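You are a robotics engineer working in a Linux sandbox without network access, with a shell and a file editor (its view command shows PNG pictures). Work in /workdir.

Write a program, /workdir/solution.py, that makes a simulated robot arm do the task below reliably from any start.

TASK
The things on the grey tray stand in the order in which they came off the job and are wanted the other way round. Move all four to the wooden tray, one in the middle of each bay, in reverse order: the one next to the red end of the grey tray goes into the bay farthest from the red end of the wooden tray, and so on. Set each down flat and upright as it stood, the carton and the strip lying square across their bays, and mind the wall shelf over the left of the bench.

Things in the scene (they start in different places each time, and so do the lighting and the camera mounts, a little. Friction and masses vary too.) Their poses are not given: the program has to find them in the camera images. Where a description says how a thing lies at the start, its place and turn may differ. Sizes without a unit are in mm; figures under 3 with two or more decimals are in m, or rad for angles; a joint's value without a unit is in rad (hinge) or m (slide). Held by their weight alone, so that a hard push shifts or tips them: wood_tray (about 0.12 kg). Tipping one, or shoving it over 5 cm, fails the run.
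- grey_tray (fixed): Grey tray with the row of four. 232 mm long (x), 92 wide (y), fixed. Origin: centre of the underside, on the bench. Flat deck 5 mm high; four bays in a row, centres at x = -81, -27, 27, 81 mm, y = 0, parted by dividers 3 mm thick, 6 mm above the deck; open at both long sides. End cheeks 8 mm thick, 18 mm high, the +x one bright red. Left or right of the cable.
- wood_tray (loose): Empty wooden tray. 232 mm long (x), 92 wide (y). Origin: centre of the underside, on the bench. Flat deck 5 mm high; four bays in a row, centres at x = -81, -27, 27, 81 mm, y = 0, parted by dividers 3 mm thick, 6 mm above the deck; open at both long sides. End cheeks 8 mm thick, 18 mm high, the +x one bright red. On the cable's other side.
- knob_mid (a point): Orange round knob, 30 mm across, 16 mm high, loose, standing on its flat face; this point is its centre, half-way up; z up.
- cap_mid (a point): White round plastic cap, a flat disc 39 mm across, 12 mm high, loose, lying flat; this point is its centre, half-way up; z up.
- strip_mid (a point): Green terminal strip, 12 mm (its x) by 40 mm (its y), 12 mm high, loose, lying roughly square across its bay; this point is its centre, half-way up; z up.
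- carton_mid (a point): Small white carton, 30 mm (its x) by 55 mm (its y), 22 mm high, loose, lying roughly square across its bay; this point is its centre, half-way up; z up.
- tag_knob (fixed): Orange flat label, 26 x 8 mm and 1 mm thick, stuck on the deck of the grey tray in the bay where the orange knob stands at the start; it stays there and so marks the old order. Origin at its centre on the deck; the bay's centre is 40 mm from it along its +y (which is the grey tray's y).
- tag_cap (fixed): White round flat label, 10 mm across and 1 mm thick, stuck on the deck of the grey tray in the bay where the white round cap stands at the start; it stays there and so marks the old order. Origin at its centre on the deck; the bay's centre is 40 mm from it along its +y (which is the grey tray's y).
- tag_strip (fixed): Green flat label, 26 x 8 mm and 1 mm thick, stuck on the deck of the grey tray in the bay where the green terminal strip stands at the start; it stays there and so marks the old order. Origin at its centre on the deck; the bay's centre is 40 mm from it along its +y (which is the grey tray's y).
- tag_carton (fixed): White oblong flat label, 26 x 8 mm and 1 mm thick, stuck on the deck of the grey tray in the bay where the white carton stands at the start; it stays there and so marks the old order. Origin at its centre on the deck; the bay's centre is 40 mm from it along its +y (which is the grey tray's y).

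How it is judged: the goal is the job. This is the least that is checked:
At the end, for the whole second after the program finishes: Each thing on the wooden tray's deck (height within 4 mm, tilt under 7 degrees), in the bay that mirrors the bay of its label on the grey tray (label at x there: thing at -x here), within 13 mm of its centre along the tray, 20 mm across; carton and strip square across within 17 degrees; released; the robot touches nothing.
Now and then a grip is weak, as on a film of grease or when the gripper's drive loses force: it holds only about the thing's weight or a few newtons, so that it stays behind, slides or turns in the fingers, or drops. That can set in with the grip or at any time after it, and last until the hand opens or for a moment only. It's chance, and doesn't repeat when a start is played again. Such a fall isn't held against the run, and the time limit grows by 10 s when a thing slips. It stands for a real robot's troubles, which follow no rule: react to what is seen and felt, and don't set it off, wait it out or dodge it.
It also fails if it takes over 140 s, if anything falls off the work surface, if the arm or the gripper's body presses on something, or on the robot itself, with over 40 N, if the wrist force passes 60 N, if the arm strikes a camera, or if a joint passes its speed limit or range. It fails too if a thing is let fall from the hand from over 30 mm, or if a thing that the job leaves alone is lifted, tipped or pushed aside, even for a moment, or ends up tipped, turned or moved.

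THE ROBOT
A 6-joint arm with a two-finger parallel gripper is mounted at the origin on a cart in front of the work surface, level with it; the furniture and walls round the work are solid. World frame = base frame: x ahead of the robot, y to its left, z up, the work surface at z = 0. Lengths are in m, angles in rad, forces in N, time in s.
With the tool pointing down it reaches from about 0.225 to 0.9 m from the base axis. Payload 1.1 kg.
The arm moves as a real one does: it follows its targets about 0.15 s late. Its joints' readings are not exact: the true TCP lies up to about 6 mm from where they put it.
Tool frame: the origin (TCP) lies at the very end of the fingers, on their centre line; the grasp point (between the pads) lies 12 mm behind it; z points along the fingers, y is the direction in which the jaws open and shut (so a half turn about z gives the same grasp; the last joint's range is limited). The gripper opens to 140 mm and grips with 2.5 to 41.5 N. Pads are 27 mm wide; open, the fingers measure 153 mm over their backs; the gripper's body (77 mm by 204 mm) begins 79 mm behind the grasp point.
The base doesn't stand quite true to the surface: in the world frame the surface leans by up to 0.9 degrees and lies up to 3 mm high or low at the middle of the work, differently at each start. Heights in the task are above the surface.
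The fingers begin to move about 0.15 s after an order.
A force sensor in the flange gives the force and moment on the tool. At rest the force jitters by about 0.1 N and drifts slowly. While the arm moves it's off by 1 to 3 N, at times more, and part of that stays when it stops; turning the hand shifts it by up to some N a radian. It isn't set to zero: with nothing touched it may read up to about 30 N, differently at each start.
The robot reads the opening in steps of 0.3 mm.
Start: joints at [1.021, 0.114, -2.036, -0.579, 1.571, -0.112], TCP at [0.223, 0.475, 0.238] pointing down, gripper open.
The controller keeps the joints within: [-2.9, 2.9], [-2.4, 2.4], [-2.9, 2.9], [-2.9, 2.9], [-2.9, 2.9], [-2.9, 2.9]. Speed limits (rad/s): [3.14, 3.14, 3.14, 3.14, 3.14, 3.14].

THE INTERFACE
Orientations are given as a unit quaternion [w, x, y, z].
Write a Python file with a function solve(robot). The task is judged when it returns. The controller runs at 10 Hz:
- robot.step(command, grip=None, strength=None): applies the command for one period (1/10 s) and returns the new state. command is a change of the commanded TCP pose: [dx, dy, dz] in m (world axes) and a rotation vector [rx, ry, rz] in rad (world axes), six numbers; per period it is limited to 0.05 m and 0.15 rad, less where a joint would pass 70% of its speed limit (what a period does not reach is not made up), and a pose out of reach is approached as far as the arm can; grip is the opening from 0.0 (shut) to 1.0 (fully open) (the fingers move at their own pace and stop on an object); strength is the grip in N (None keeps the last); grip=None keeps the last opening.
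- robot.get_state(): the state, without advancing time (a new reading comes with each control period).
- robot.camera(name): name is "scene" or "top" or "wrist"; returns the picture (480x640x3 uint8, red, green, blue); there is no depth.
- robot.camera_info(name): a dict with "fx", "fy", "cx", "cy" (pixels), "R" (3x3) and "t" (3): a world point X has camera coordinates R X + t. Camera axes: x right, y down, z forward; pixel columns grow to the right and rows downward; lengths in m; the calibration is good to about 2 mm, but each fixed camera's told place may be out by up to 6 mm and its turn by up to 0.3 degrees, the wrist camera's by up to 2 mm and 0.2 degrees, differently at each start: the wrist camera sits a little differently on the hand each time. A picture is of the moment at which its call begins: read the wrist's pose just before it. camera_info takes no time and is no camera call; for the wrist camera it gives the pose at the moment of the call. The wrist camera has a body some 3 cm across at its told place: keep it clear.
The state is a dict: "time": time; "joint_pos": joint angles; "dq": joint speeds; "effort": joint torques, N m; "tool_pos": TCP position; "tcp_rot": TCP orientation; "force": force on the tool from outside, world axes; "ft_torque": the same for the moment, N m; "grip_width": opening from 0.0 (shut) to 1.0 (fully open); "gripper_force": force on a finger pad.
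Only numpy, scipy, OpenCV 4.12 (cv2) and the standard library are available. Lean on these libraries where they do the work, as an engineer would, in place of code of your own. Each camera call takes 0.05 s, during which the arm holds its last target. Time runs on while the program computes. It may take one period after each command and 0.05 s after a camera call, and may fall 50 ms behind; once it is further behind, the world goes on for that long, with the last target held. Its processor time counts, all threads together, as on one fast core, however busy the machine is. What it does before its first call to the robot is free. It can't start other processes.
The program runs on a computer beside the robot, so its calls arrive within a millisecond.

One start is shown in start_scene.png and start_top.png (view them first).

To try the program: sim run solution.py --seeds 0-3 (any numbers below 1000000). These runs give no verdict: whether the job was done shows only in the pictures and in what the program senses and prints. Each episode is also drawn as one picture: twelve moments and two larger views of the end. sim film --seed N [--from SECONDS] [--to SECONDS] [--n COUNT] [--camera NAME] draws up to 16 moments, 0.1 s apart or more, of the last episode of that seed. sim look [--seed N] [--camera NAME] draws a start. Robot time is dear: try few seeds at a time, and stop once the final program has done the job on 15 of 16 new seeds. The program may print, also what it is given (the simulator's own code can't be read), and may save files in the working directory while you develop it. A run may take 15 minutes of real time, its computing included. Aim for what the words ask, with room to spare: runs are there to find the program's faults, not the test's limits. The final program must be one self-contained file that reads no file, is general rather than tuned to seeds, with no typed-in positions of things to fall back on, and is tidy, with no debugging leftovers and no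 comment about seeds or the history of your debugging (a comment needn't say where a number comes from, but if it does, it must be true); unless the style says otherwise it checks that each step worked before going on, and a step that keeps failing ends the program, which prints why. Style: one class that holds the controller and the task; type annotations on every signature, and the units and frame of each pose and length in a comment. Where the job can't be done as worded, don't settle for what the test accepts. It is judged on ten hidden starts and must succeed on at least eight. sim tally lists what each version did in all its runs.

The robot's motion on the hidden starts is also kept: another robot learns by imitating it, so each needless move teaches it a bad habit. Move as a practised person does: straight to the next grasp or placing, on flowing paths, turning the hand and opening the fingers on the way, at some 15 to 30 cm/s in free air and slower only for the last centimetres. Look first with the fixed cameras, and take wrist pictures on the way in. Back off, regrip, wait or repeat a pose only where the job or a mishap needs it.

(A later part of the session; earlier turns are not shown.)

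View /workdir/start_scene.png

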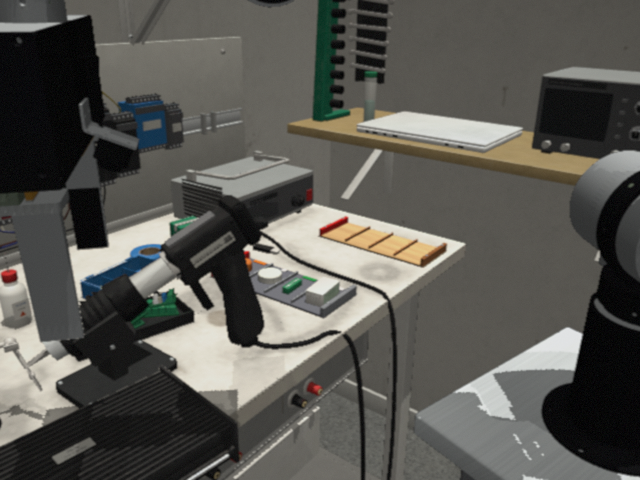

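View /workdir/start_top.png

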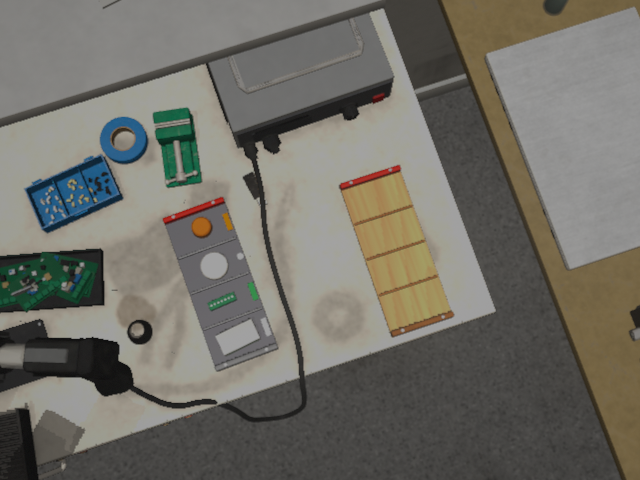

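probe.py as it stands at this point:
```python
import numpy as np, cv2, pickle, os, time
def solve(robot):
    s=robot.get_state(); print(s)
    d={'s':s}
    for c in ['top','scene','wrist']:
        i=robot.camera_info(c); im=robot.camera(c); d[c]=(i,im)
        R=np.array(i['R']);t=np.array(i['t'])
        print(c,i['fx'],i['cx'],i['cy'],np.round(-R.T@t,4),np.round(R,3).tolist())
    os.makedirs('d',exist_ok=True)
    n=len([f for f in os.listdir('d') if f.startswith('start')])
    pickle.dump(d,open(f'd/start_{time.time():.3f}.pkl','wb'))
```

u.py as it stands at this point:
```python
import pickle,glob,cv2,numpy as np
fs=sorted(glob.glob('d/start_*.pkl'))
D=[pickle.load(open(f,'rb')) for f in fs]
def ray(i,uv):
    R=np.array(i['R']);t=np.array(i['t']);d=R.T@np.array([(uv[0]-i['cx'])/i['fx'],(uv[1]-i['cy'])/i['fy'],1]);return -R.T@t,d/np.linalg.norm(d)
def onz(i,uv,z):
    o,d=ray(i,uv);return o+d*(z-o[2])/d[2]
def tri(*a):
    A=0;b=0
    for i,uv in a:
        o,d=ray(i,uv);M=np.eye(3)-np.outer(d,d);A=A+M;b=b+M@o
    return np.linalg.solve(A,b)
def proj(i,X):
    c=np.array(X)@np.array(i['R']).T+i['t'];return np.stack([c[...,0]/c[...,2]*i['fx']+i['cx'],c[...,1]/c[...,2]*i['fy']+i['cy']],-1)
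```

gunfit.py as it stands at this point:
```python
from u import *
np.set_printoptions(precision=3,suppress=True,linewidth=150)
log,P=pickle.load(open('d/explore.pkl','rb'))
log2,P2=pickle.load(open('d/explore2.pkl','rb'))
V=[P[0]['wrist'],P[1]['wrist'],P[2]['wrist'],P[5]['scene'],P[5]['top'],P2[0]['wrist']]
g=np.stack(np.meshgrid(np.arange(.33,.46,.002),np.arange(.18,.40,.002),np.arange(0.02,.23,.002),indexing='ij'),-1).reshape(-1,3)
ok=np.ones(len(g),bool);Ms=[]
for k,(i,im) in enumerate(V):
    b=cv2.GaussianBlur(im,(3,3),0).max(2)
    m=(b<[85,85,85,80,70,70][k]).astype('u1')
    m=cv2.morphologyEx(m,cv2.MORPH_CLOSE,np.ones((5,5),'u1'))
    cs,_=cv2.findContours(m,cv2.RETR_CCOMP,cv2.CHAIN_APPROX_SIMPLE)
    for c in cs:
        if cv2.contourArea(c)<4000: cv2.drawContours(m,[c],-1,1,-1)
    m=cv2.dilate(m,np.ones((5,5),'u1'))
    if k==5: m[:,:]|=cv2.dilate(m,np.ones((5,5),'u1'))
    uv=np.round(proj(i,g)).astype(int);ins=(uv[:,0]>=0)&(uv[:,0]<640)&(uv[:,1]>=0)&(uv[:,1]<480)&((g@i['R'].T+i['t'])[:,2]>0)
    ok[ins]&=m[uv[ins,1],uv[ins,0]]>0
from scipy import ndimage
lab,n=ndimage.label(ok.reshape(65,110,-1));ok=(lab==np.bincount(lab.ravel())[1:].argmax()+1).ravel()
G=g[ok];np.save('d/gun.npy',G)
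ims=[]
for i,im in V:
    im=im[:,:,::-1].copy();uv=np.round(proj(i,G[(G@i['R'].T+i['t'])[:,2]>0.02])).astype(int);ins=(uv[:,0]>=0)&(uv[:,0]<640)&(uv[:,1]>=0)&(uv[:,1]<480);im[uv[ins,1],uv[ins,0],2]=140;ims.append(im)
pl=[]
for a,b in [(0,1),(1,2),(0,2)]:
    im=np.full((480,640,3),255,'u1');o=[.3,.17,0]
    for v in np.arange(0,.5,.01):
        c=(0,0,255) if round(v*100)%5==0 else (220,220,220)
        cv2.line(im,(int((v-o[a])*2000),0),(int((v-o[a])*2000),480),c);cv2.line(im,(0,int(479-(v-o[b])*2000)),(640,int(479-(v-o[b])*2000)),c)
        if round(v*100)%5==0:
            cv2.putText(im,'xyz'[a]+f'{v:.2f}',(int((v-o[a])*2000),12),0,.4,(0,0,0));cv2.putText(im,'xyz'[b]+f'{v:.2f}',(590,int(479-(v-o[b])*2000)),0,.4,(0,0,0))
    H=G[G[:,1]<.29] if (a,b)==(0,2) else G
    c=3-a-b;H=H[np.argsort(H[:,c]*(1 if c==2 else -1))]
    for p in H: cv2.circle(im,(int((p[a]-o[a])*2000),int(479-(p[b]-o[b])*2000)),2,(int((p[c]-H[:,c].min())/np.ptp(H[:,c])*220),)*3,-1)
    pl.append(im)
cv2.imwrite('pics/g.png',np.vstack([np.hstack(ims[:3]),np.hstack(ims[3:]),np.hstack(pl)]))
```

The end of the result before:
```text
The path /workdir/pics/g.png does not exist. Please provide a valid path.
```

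```bash
cd /workdir; sed -i 's/reshape(65,110,-1)/reshape(len(np.arange(.33,.46,.002)),len(np.arange(.18,.40,.002)),-1)/' gunfit.py; python3 gunfit.py
```

View /workdir/pics/g.png

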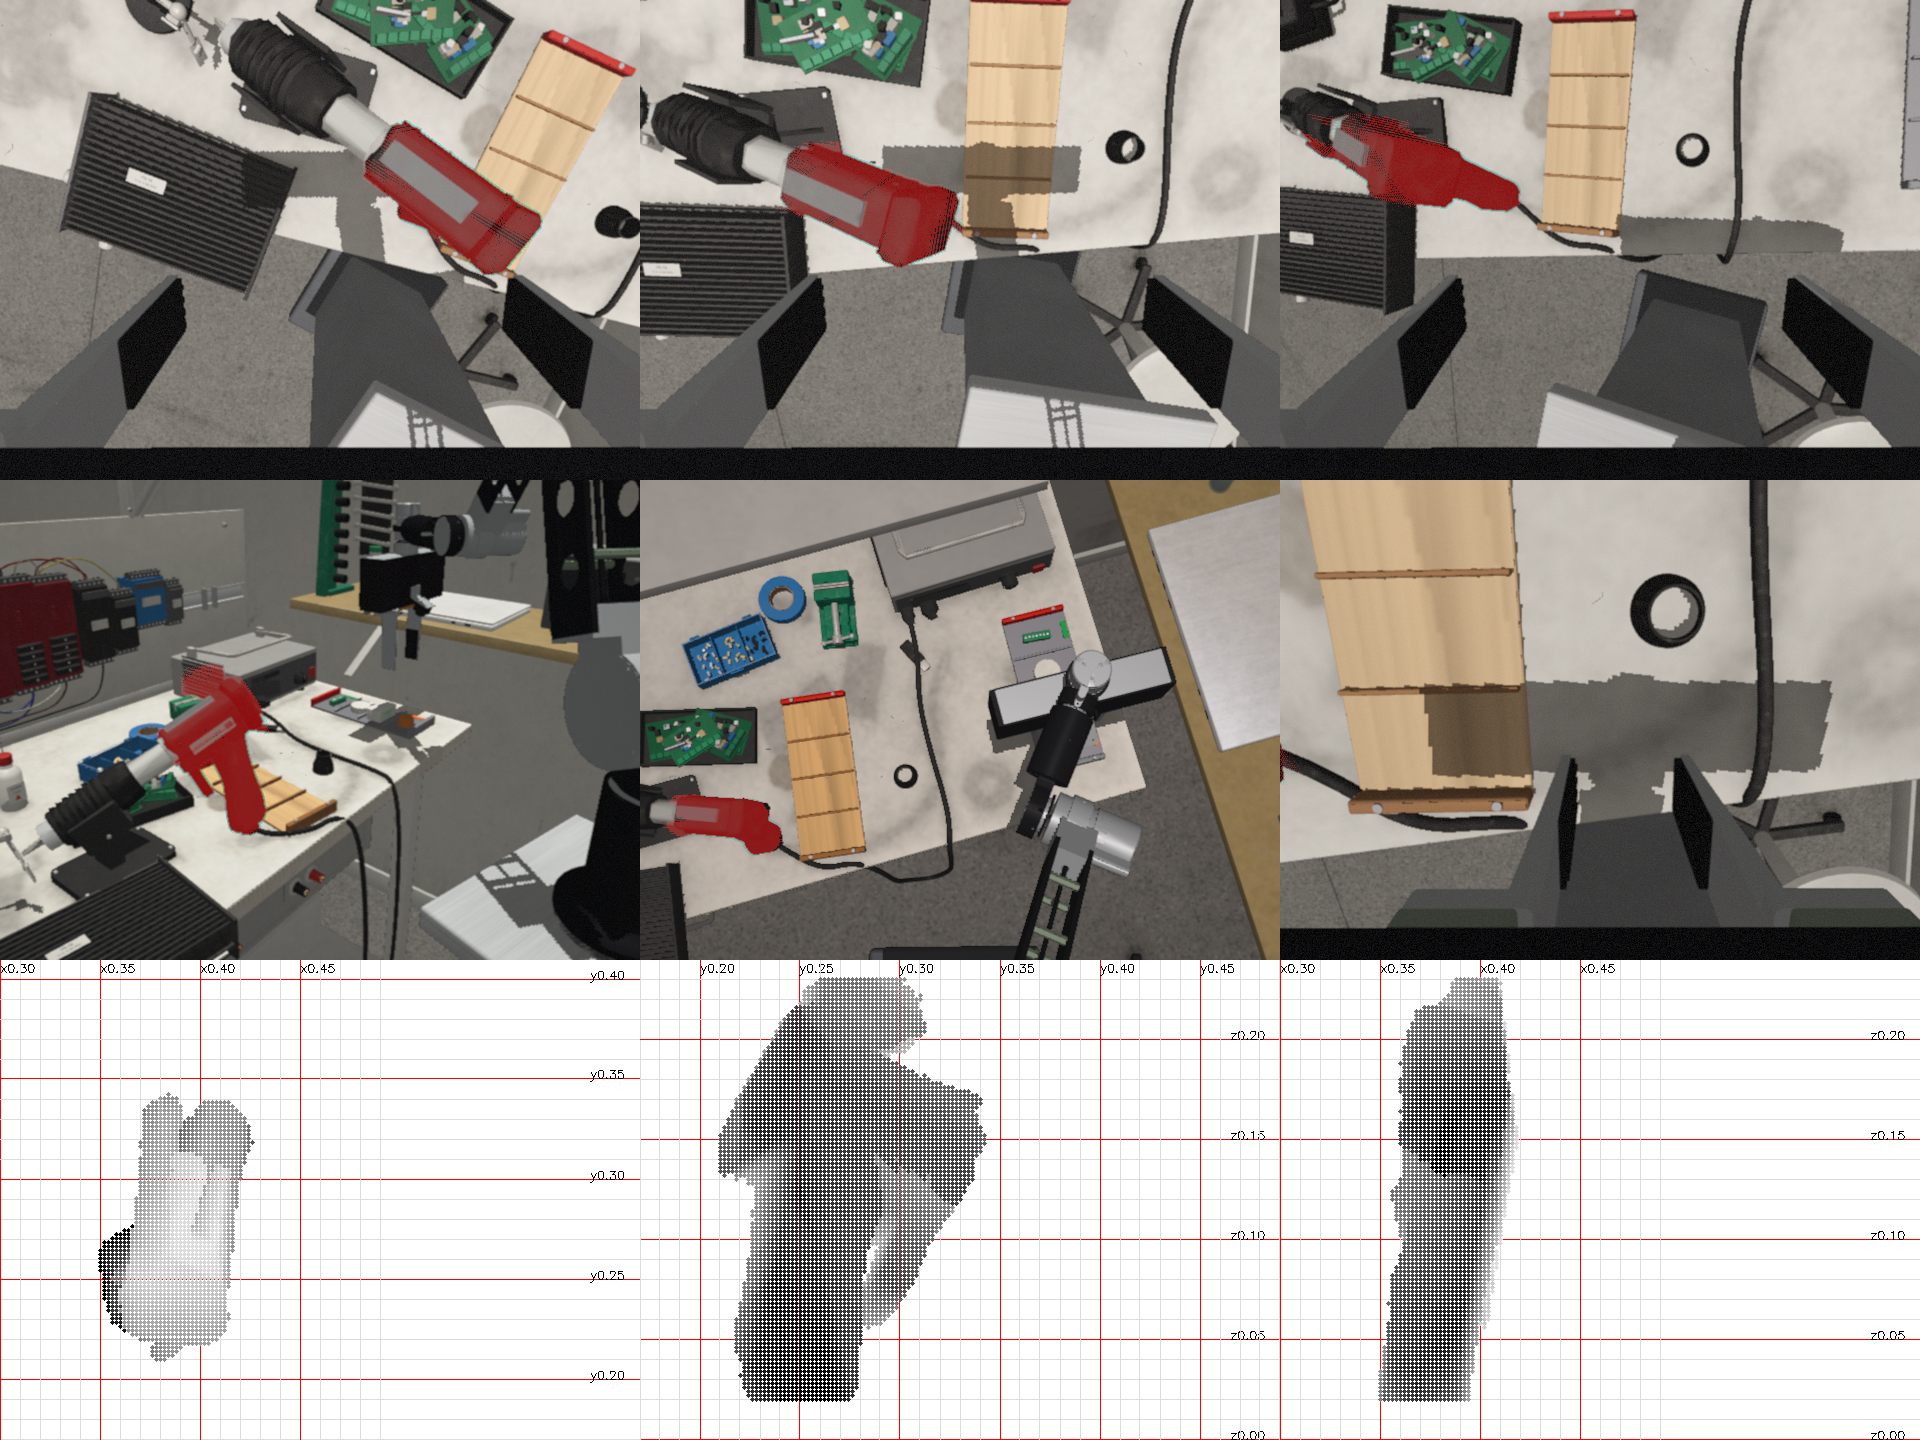

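```bash
cd /workdir; sim run probe.py --seeds 12-35 | grep -c ran; cat > ov.py <<'E'
from u import *
from scipy.spatial.transform import Rotation as Ro
import itertools
log,P=pickle.load(open('d/explore.pkl','rb'))
B=[((-.025,-.102,-.185),(.025,.102,-.091)),((-.052,-.016,-.125),(-.025,.016,-.083))]
def draw(d,c,x0,y0,w=260,h=200):
    i,im=d[c];s=d['s'];R=Ro.from_quat(np.roll(s['tcp_rot'],-1)).as_matrix()
    im=cv2.resize((255*(im[:,:,::-1]/255)**.55).astype('u1'),None,fx=3,fy=3,interpolation=cv2.INTER_CUBIC)
    g=s['grip_width']*.07
    for lo,hi in B+[((-.0135,g,-.09),(.0135,g+.0065,0)),((-.0135,-g-.0065,-.09),(.0135,-g,0))]:
        C=np.array(list(itertools.product(*zip(lo,hi))));uv=(proj(i,C@R.T+s['tool_pos'])+.5)*3
        for a in range(8):
            for k in (1,2,4):
                if not a&k: cv2.line(im,tuple(uv[a].astype(int)),tuple(uv[a|k].astype(int)),(0,255,0),1)
    return im[y0*3:(y0+h)*3,x0*3:(x0+w)*3]
cv2.imwrite('pics/o.png',np.vstack([np.hstack([draw(P[0],'scene',40,0),draw(P[3],'scene',280,0)]),np.hstack([draw(P[8],'scene',170,40),draw(P[7],'scene',200,40)]),np.hstack([draw(P[8],'top',60,150),draw(P[3],'top',190,200)])]))
a=[d['top'][1][60:420,60:560,::-1] for d in D[12:]]
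cv2.imwrite('pics/m.png',np.vstack([np.hstack(a[k:k+4]) for k in range(0,24,4)]))
E
python3 ov.py
```

View /workdir/pics/o.png

View /workdir/pics/m.png

```text
24
```

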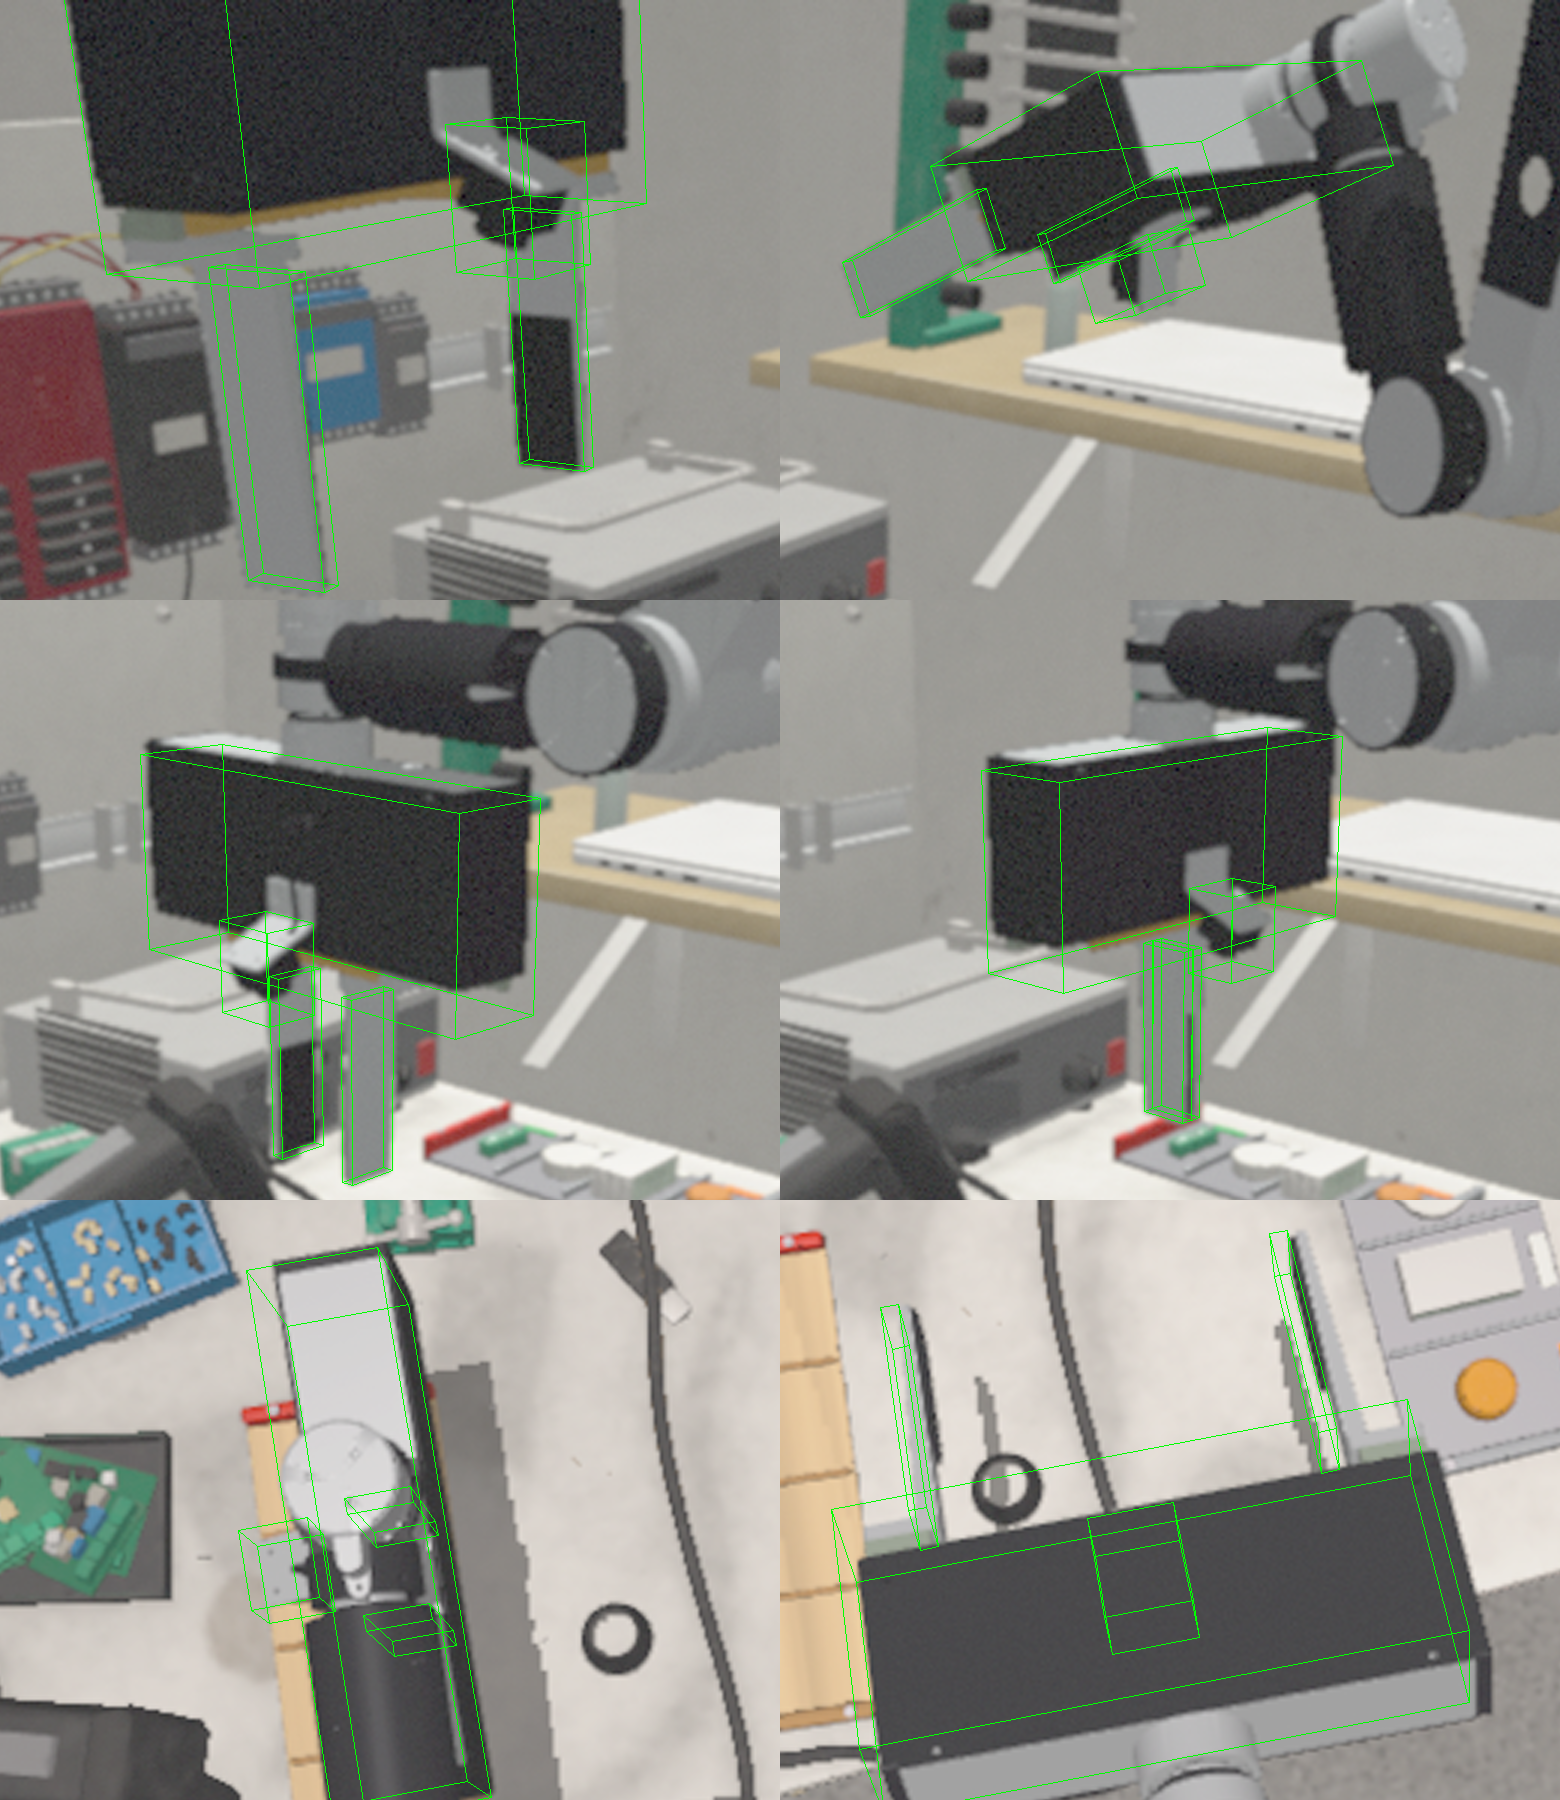

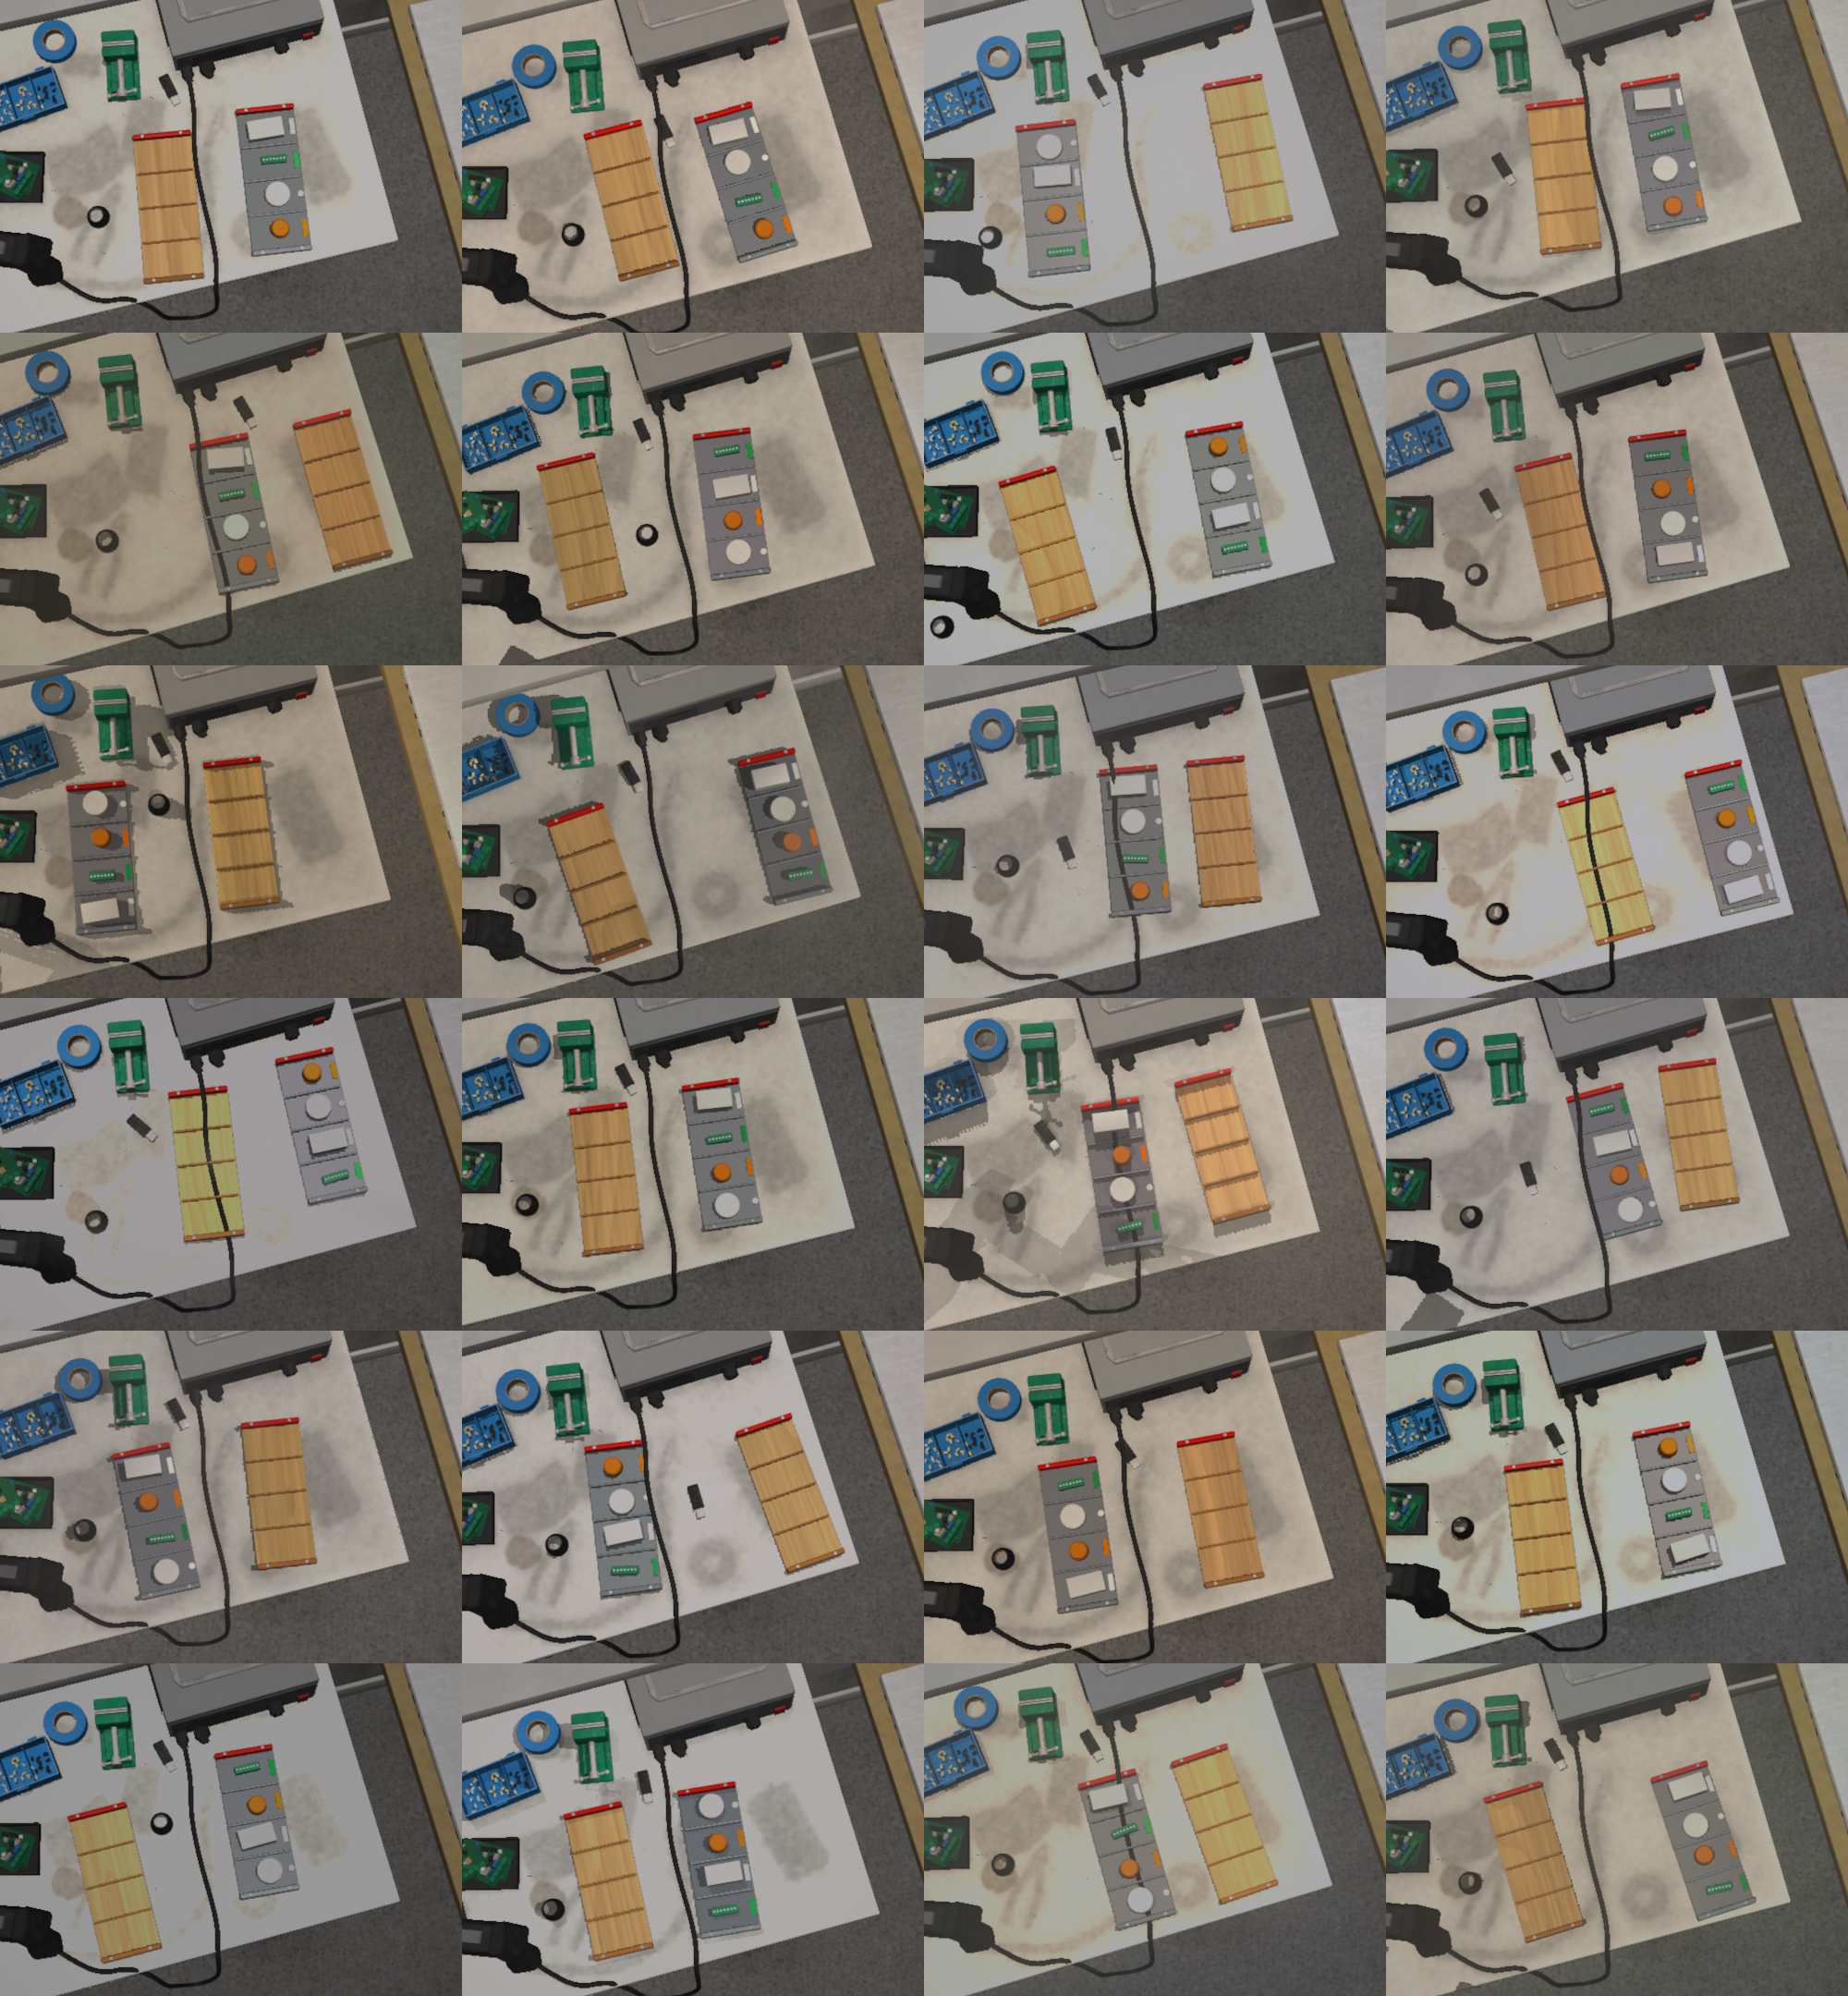

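```bash
cd /workdir; cat > sh.py <<'E'
from u import *
np.set_printoptions(precision=4,suppress=True,linewidth=150)
log,P=pickle.load(open('d/explore.pkl','rb'))
log2,P2=pickle.load(open('d/explore2.pkl','rb'))
for _,s in log2[-3:]+log2[-40:-38]: print(s['force'],s['ft_torque'],s['tool_pos'])
# shelf left outline in top pictures, floor side
out=[]
for d in D:
    i,im=d['top'];f=im.astype(float);w=cv2.GaussianBlur(np.log(f[...,0]+8)-np.log(f[...,2]+8),(3,3),0)
    pts=[]
    for v in range(150,470,4):
        u0=int(proj(i,onz(i,(500,v),.16))[0]);
        c=[u for u in range(440,636) if abs(onz(i,(u,v),.16)[:2]@[-.259,.966]+.43)<.022]
        if len(c)<20: continue
        g=w[v,np.array(c)+1]-w[v,np.array(c)-1];pts.append(onz(i,(c[g.argmax()],v),.15)[:2])
    pts=np.array(pts);k=np.polyfit(pts[:,0],pts[:,1],1);out.append([np.degrees(np.arctan(k[0])),np.polyval(k,.55)])
out=np.array(out);print(np.median(out,0),out.std(0))
def box(im,i,C,col):
    uv=(proj(i,C)+.5)*2
    for a in range(8):
        for k in (1,2,4):
            if not a&k: cv2.line(im,tuple(uv[a].astype(int)),tuple(uv[a|k].astype(int)),col,1)
import itertools
a=np.radians(15.5);Rb=np.array([[np.cos(a),-np.sin(a),0],[np.sin(a),np.cos(a),0],[0,0,1]])
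print(np.array([[.55,np.median(out,0)[1],0],[.9089,-.1917,.169],[.7652,-.1568,.0925],[.6888,.0651,.104],[.442,-.288,0]])@Rb)
Bx=[((.45,-.6,.15),(.83,-.435,.172)),((.692,-.356,0),(.86,-.122,.093)),((.725,-.335,0.093),(.83,-.14,.112)),((.66,-.035,0),(.765,.02,.055))]
ims=[]
for d,c in [(P[3],'wrist'),(P[4],'wrist'),(P[3],'scene'),(P[3],'top')]:
    i,im=d[c];im=cv2.resize(im[:,:,::-1],None,fx=2,fy=2)
    for lo,hi in Bx: box(im,i,np.array(list(itertools.product(*zip(lo,hi))))@Rb.T,(0,255,0))
    ims.append(im[:800,280:])
cv2.imwrite('pics/o.png',np.vstack([np.hstack(ims[:2]),np.hstack(ims[2:])]))
ims=[]
for d in [D[0],D[1],D[4],P[5]]:
    i,im=d['wrist'];im=cv2.resize((255*(im[:,:,::-1]/255)**.6).astype('u1'),None,fx=3,fy=3,interpolation=cv2.INTER_CUBIC)
    from scipy.spatial.transform import Rotation as Ro
    s=d['s'];R=Ro.from_quat(np.roll(s['tcp_rot'],-1)).as_matrix();g=s['grip_width']*.07
    for sg in (-1,1):
        for p in [(.0135,g,0),(-.0135,g,0),(.0135,g,-.05),(-.0135,g,-.05),(.0135,g+.0065,0),(.0135,g+.0065,-.05),(.0135,g+.0065,-.025),(.0135,g+.0065,-.08)]:
            cv2.circle(im,tuple(((proj(i,R@(np.array(p)*[1,sg,1])+s['tool_pos'])+.5)*3).astype(int)),2,(0,255,0),-1)
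    ims.append(im[800:1400])
cv2.imwrite('pics/o2.png',np.vstack(ims[1:]))
E
python3 sh.py
```

View /workdir/pics/o.png

View /workdir/pics/o2.png

```text
[ 3.5721 -2.2601 -0.0417] [-0.0503 -0.051  -0.018 ] [0.4491 0.1706 0.0361]
[ 8.6506 -2.2962 -1.4693] [-0.2051 -0.5446 -0.5173] [0.4476 0.1706 0.0363]
[13.9475 -1.8818 -2.879 ] [-0.326  -1.0216 -0.98  ] [0.4477 0.1703 0.0371]
[ 3.7193 -2.1218  0.307 ] [-0.0448 -0.0449 -0.0155] [0.4914 0.1706 0.0125]
[ 3.3611 -1.9541  0.4731] [-0.0399 -0.0639 -0.0124] [0.4914 0.1706 0.0115]
[14.996  -0.2972] [0.1787 0.0042]
[[ 0.4506 -0.4334  0.    ]
 [ 0.8246 -0.4276  0.169 ]
 [ 0.6955 -0.3556  0.0925]
 [ 0.6811 -0.1213  0.104 ]
 [ 0.349  -0.3956  0.    ]]
```

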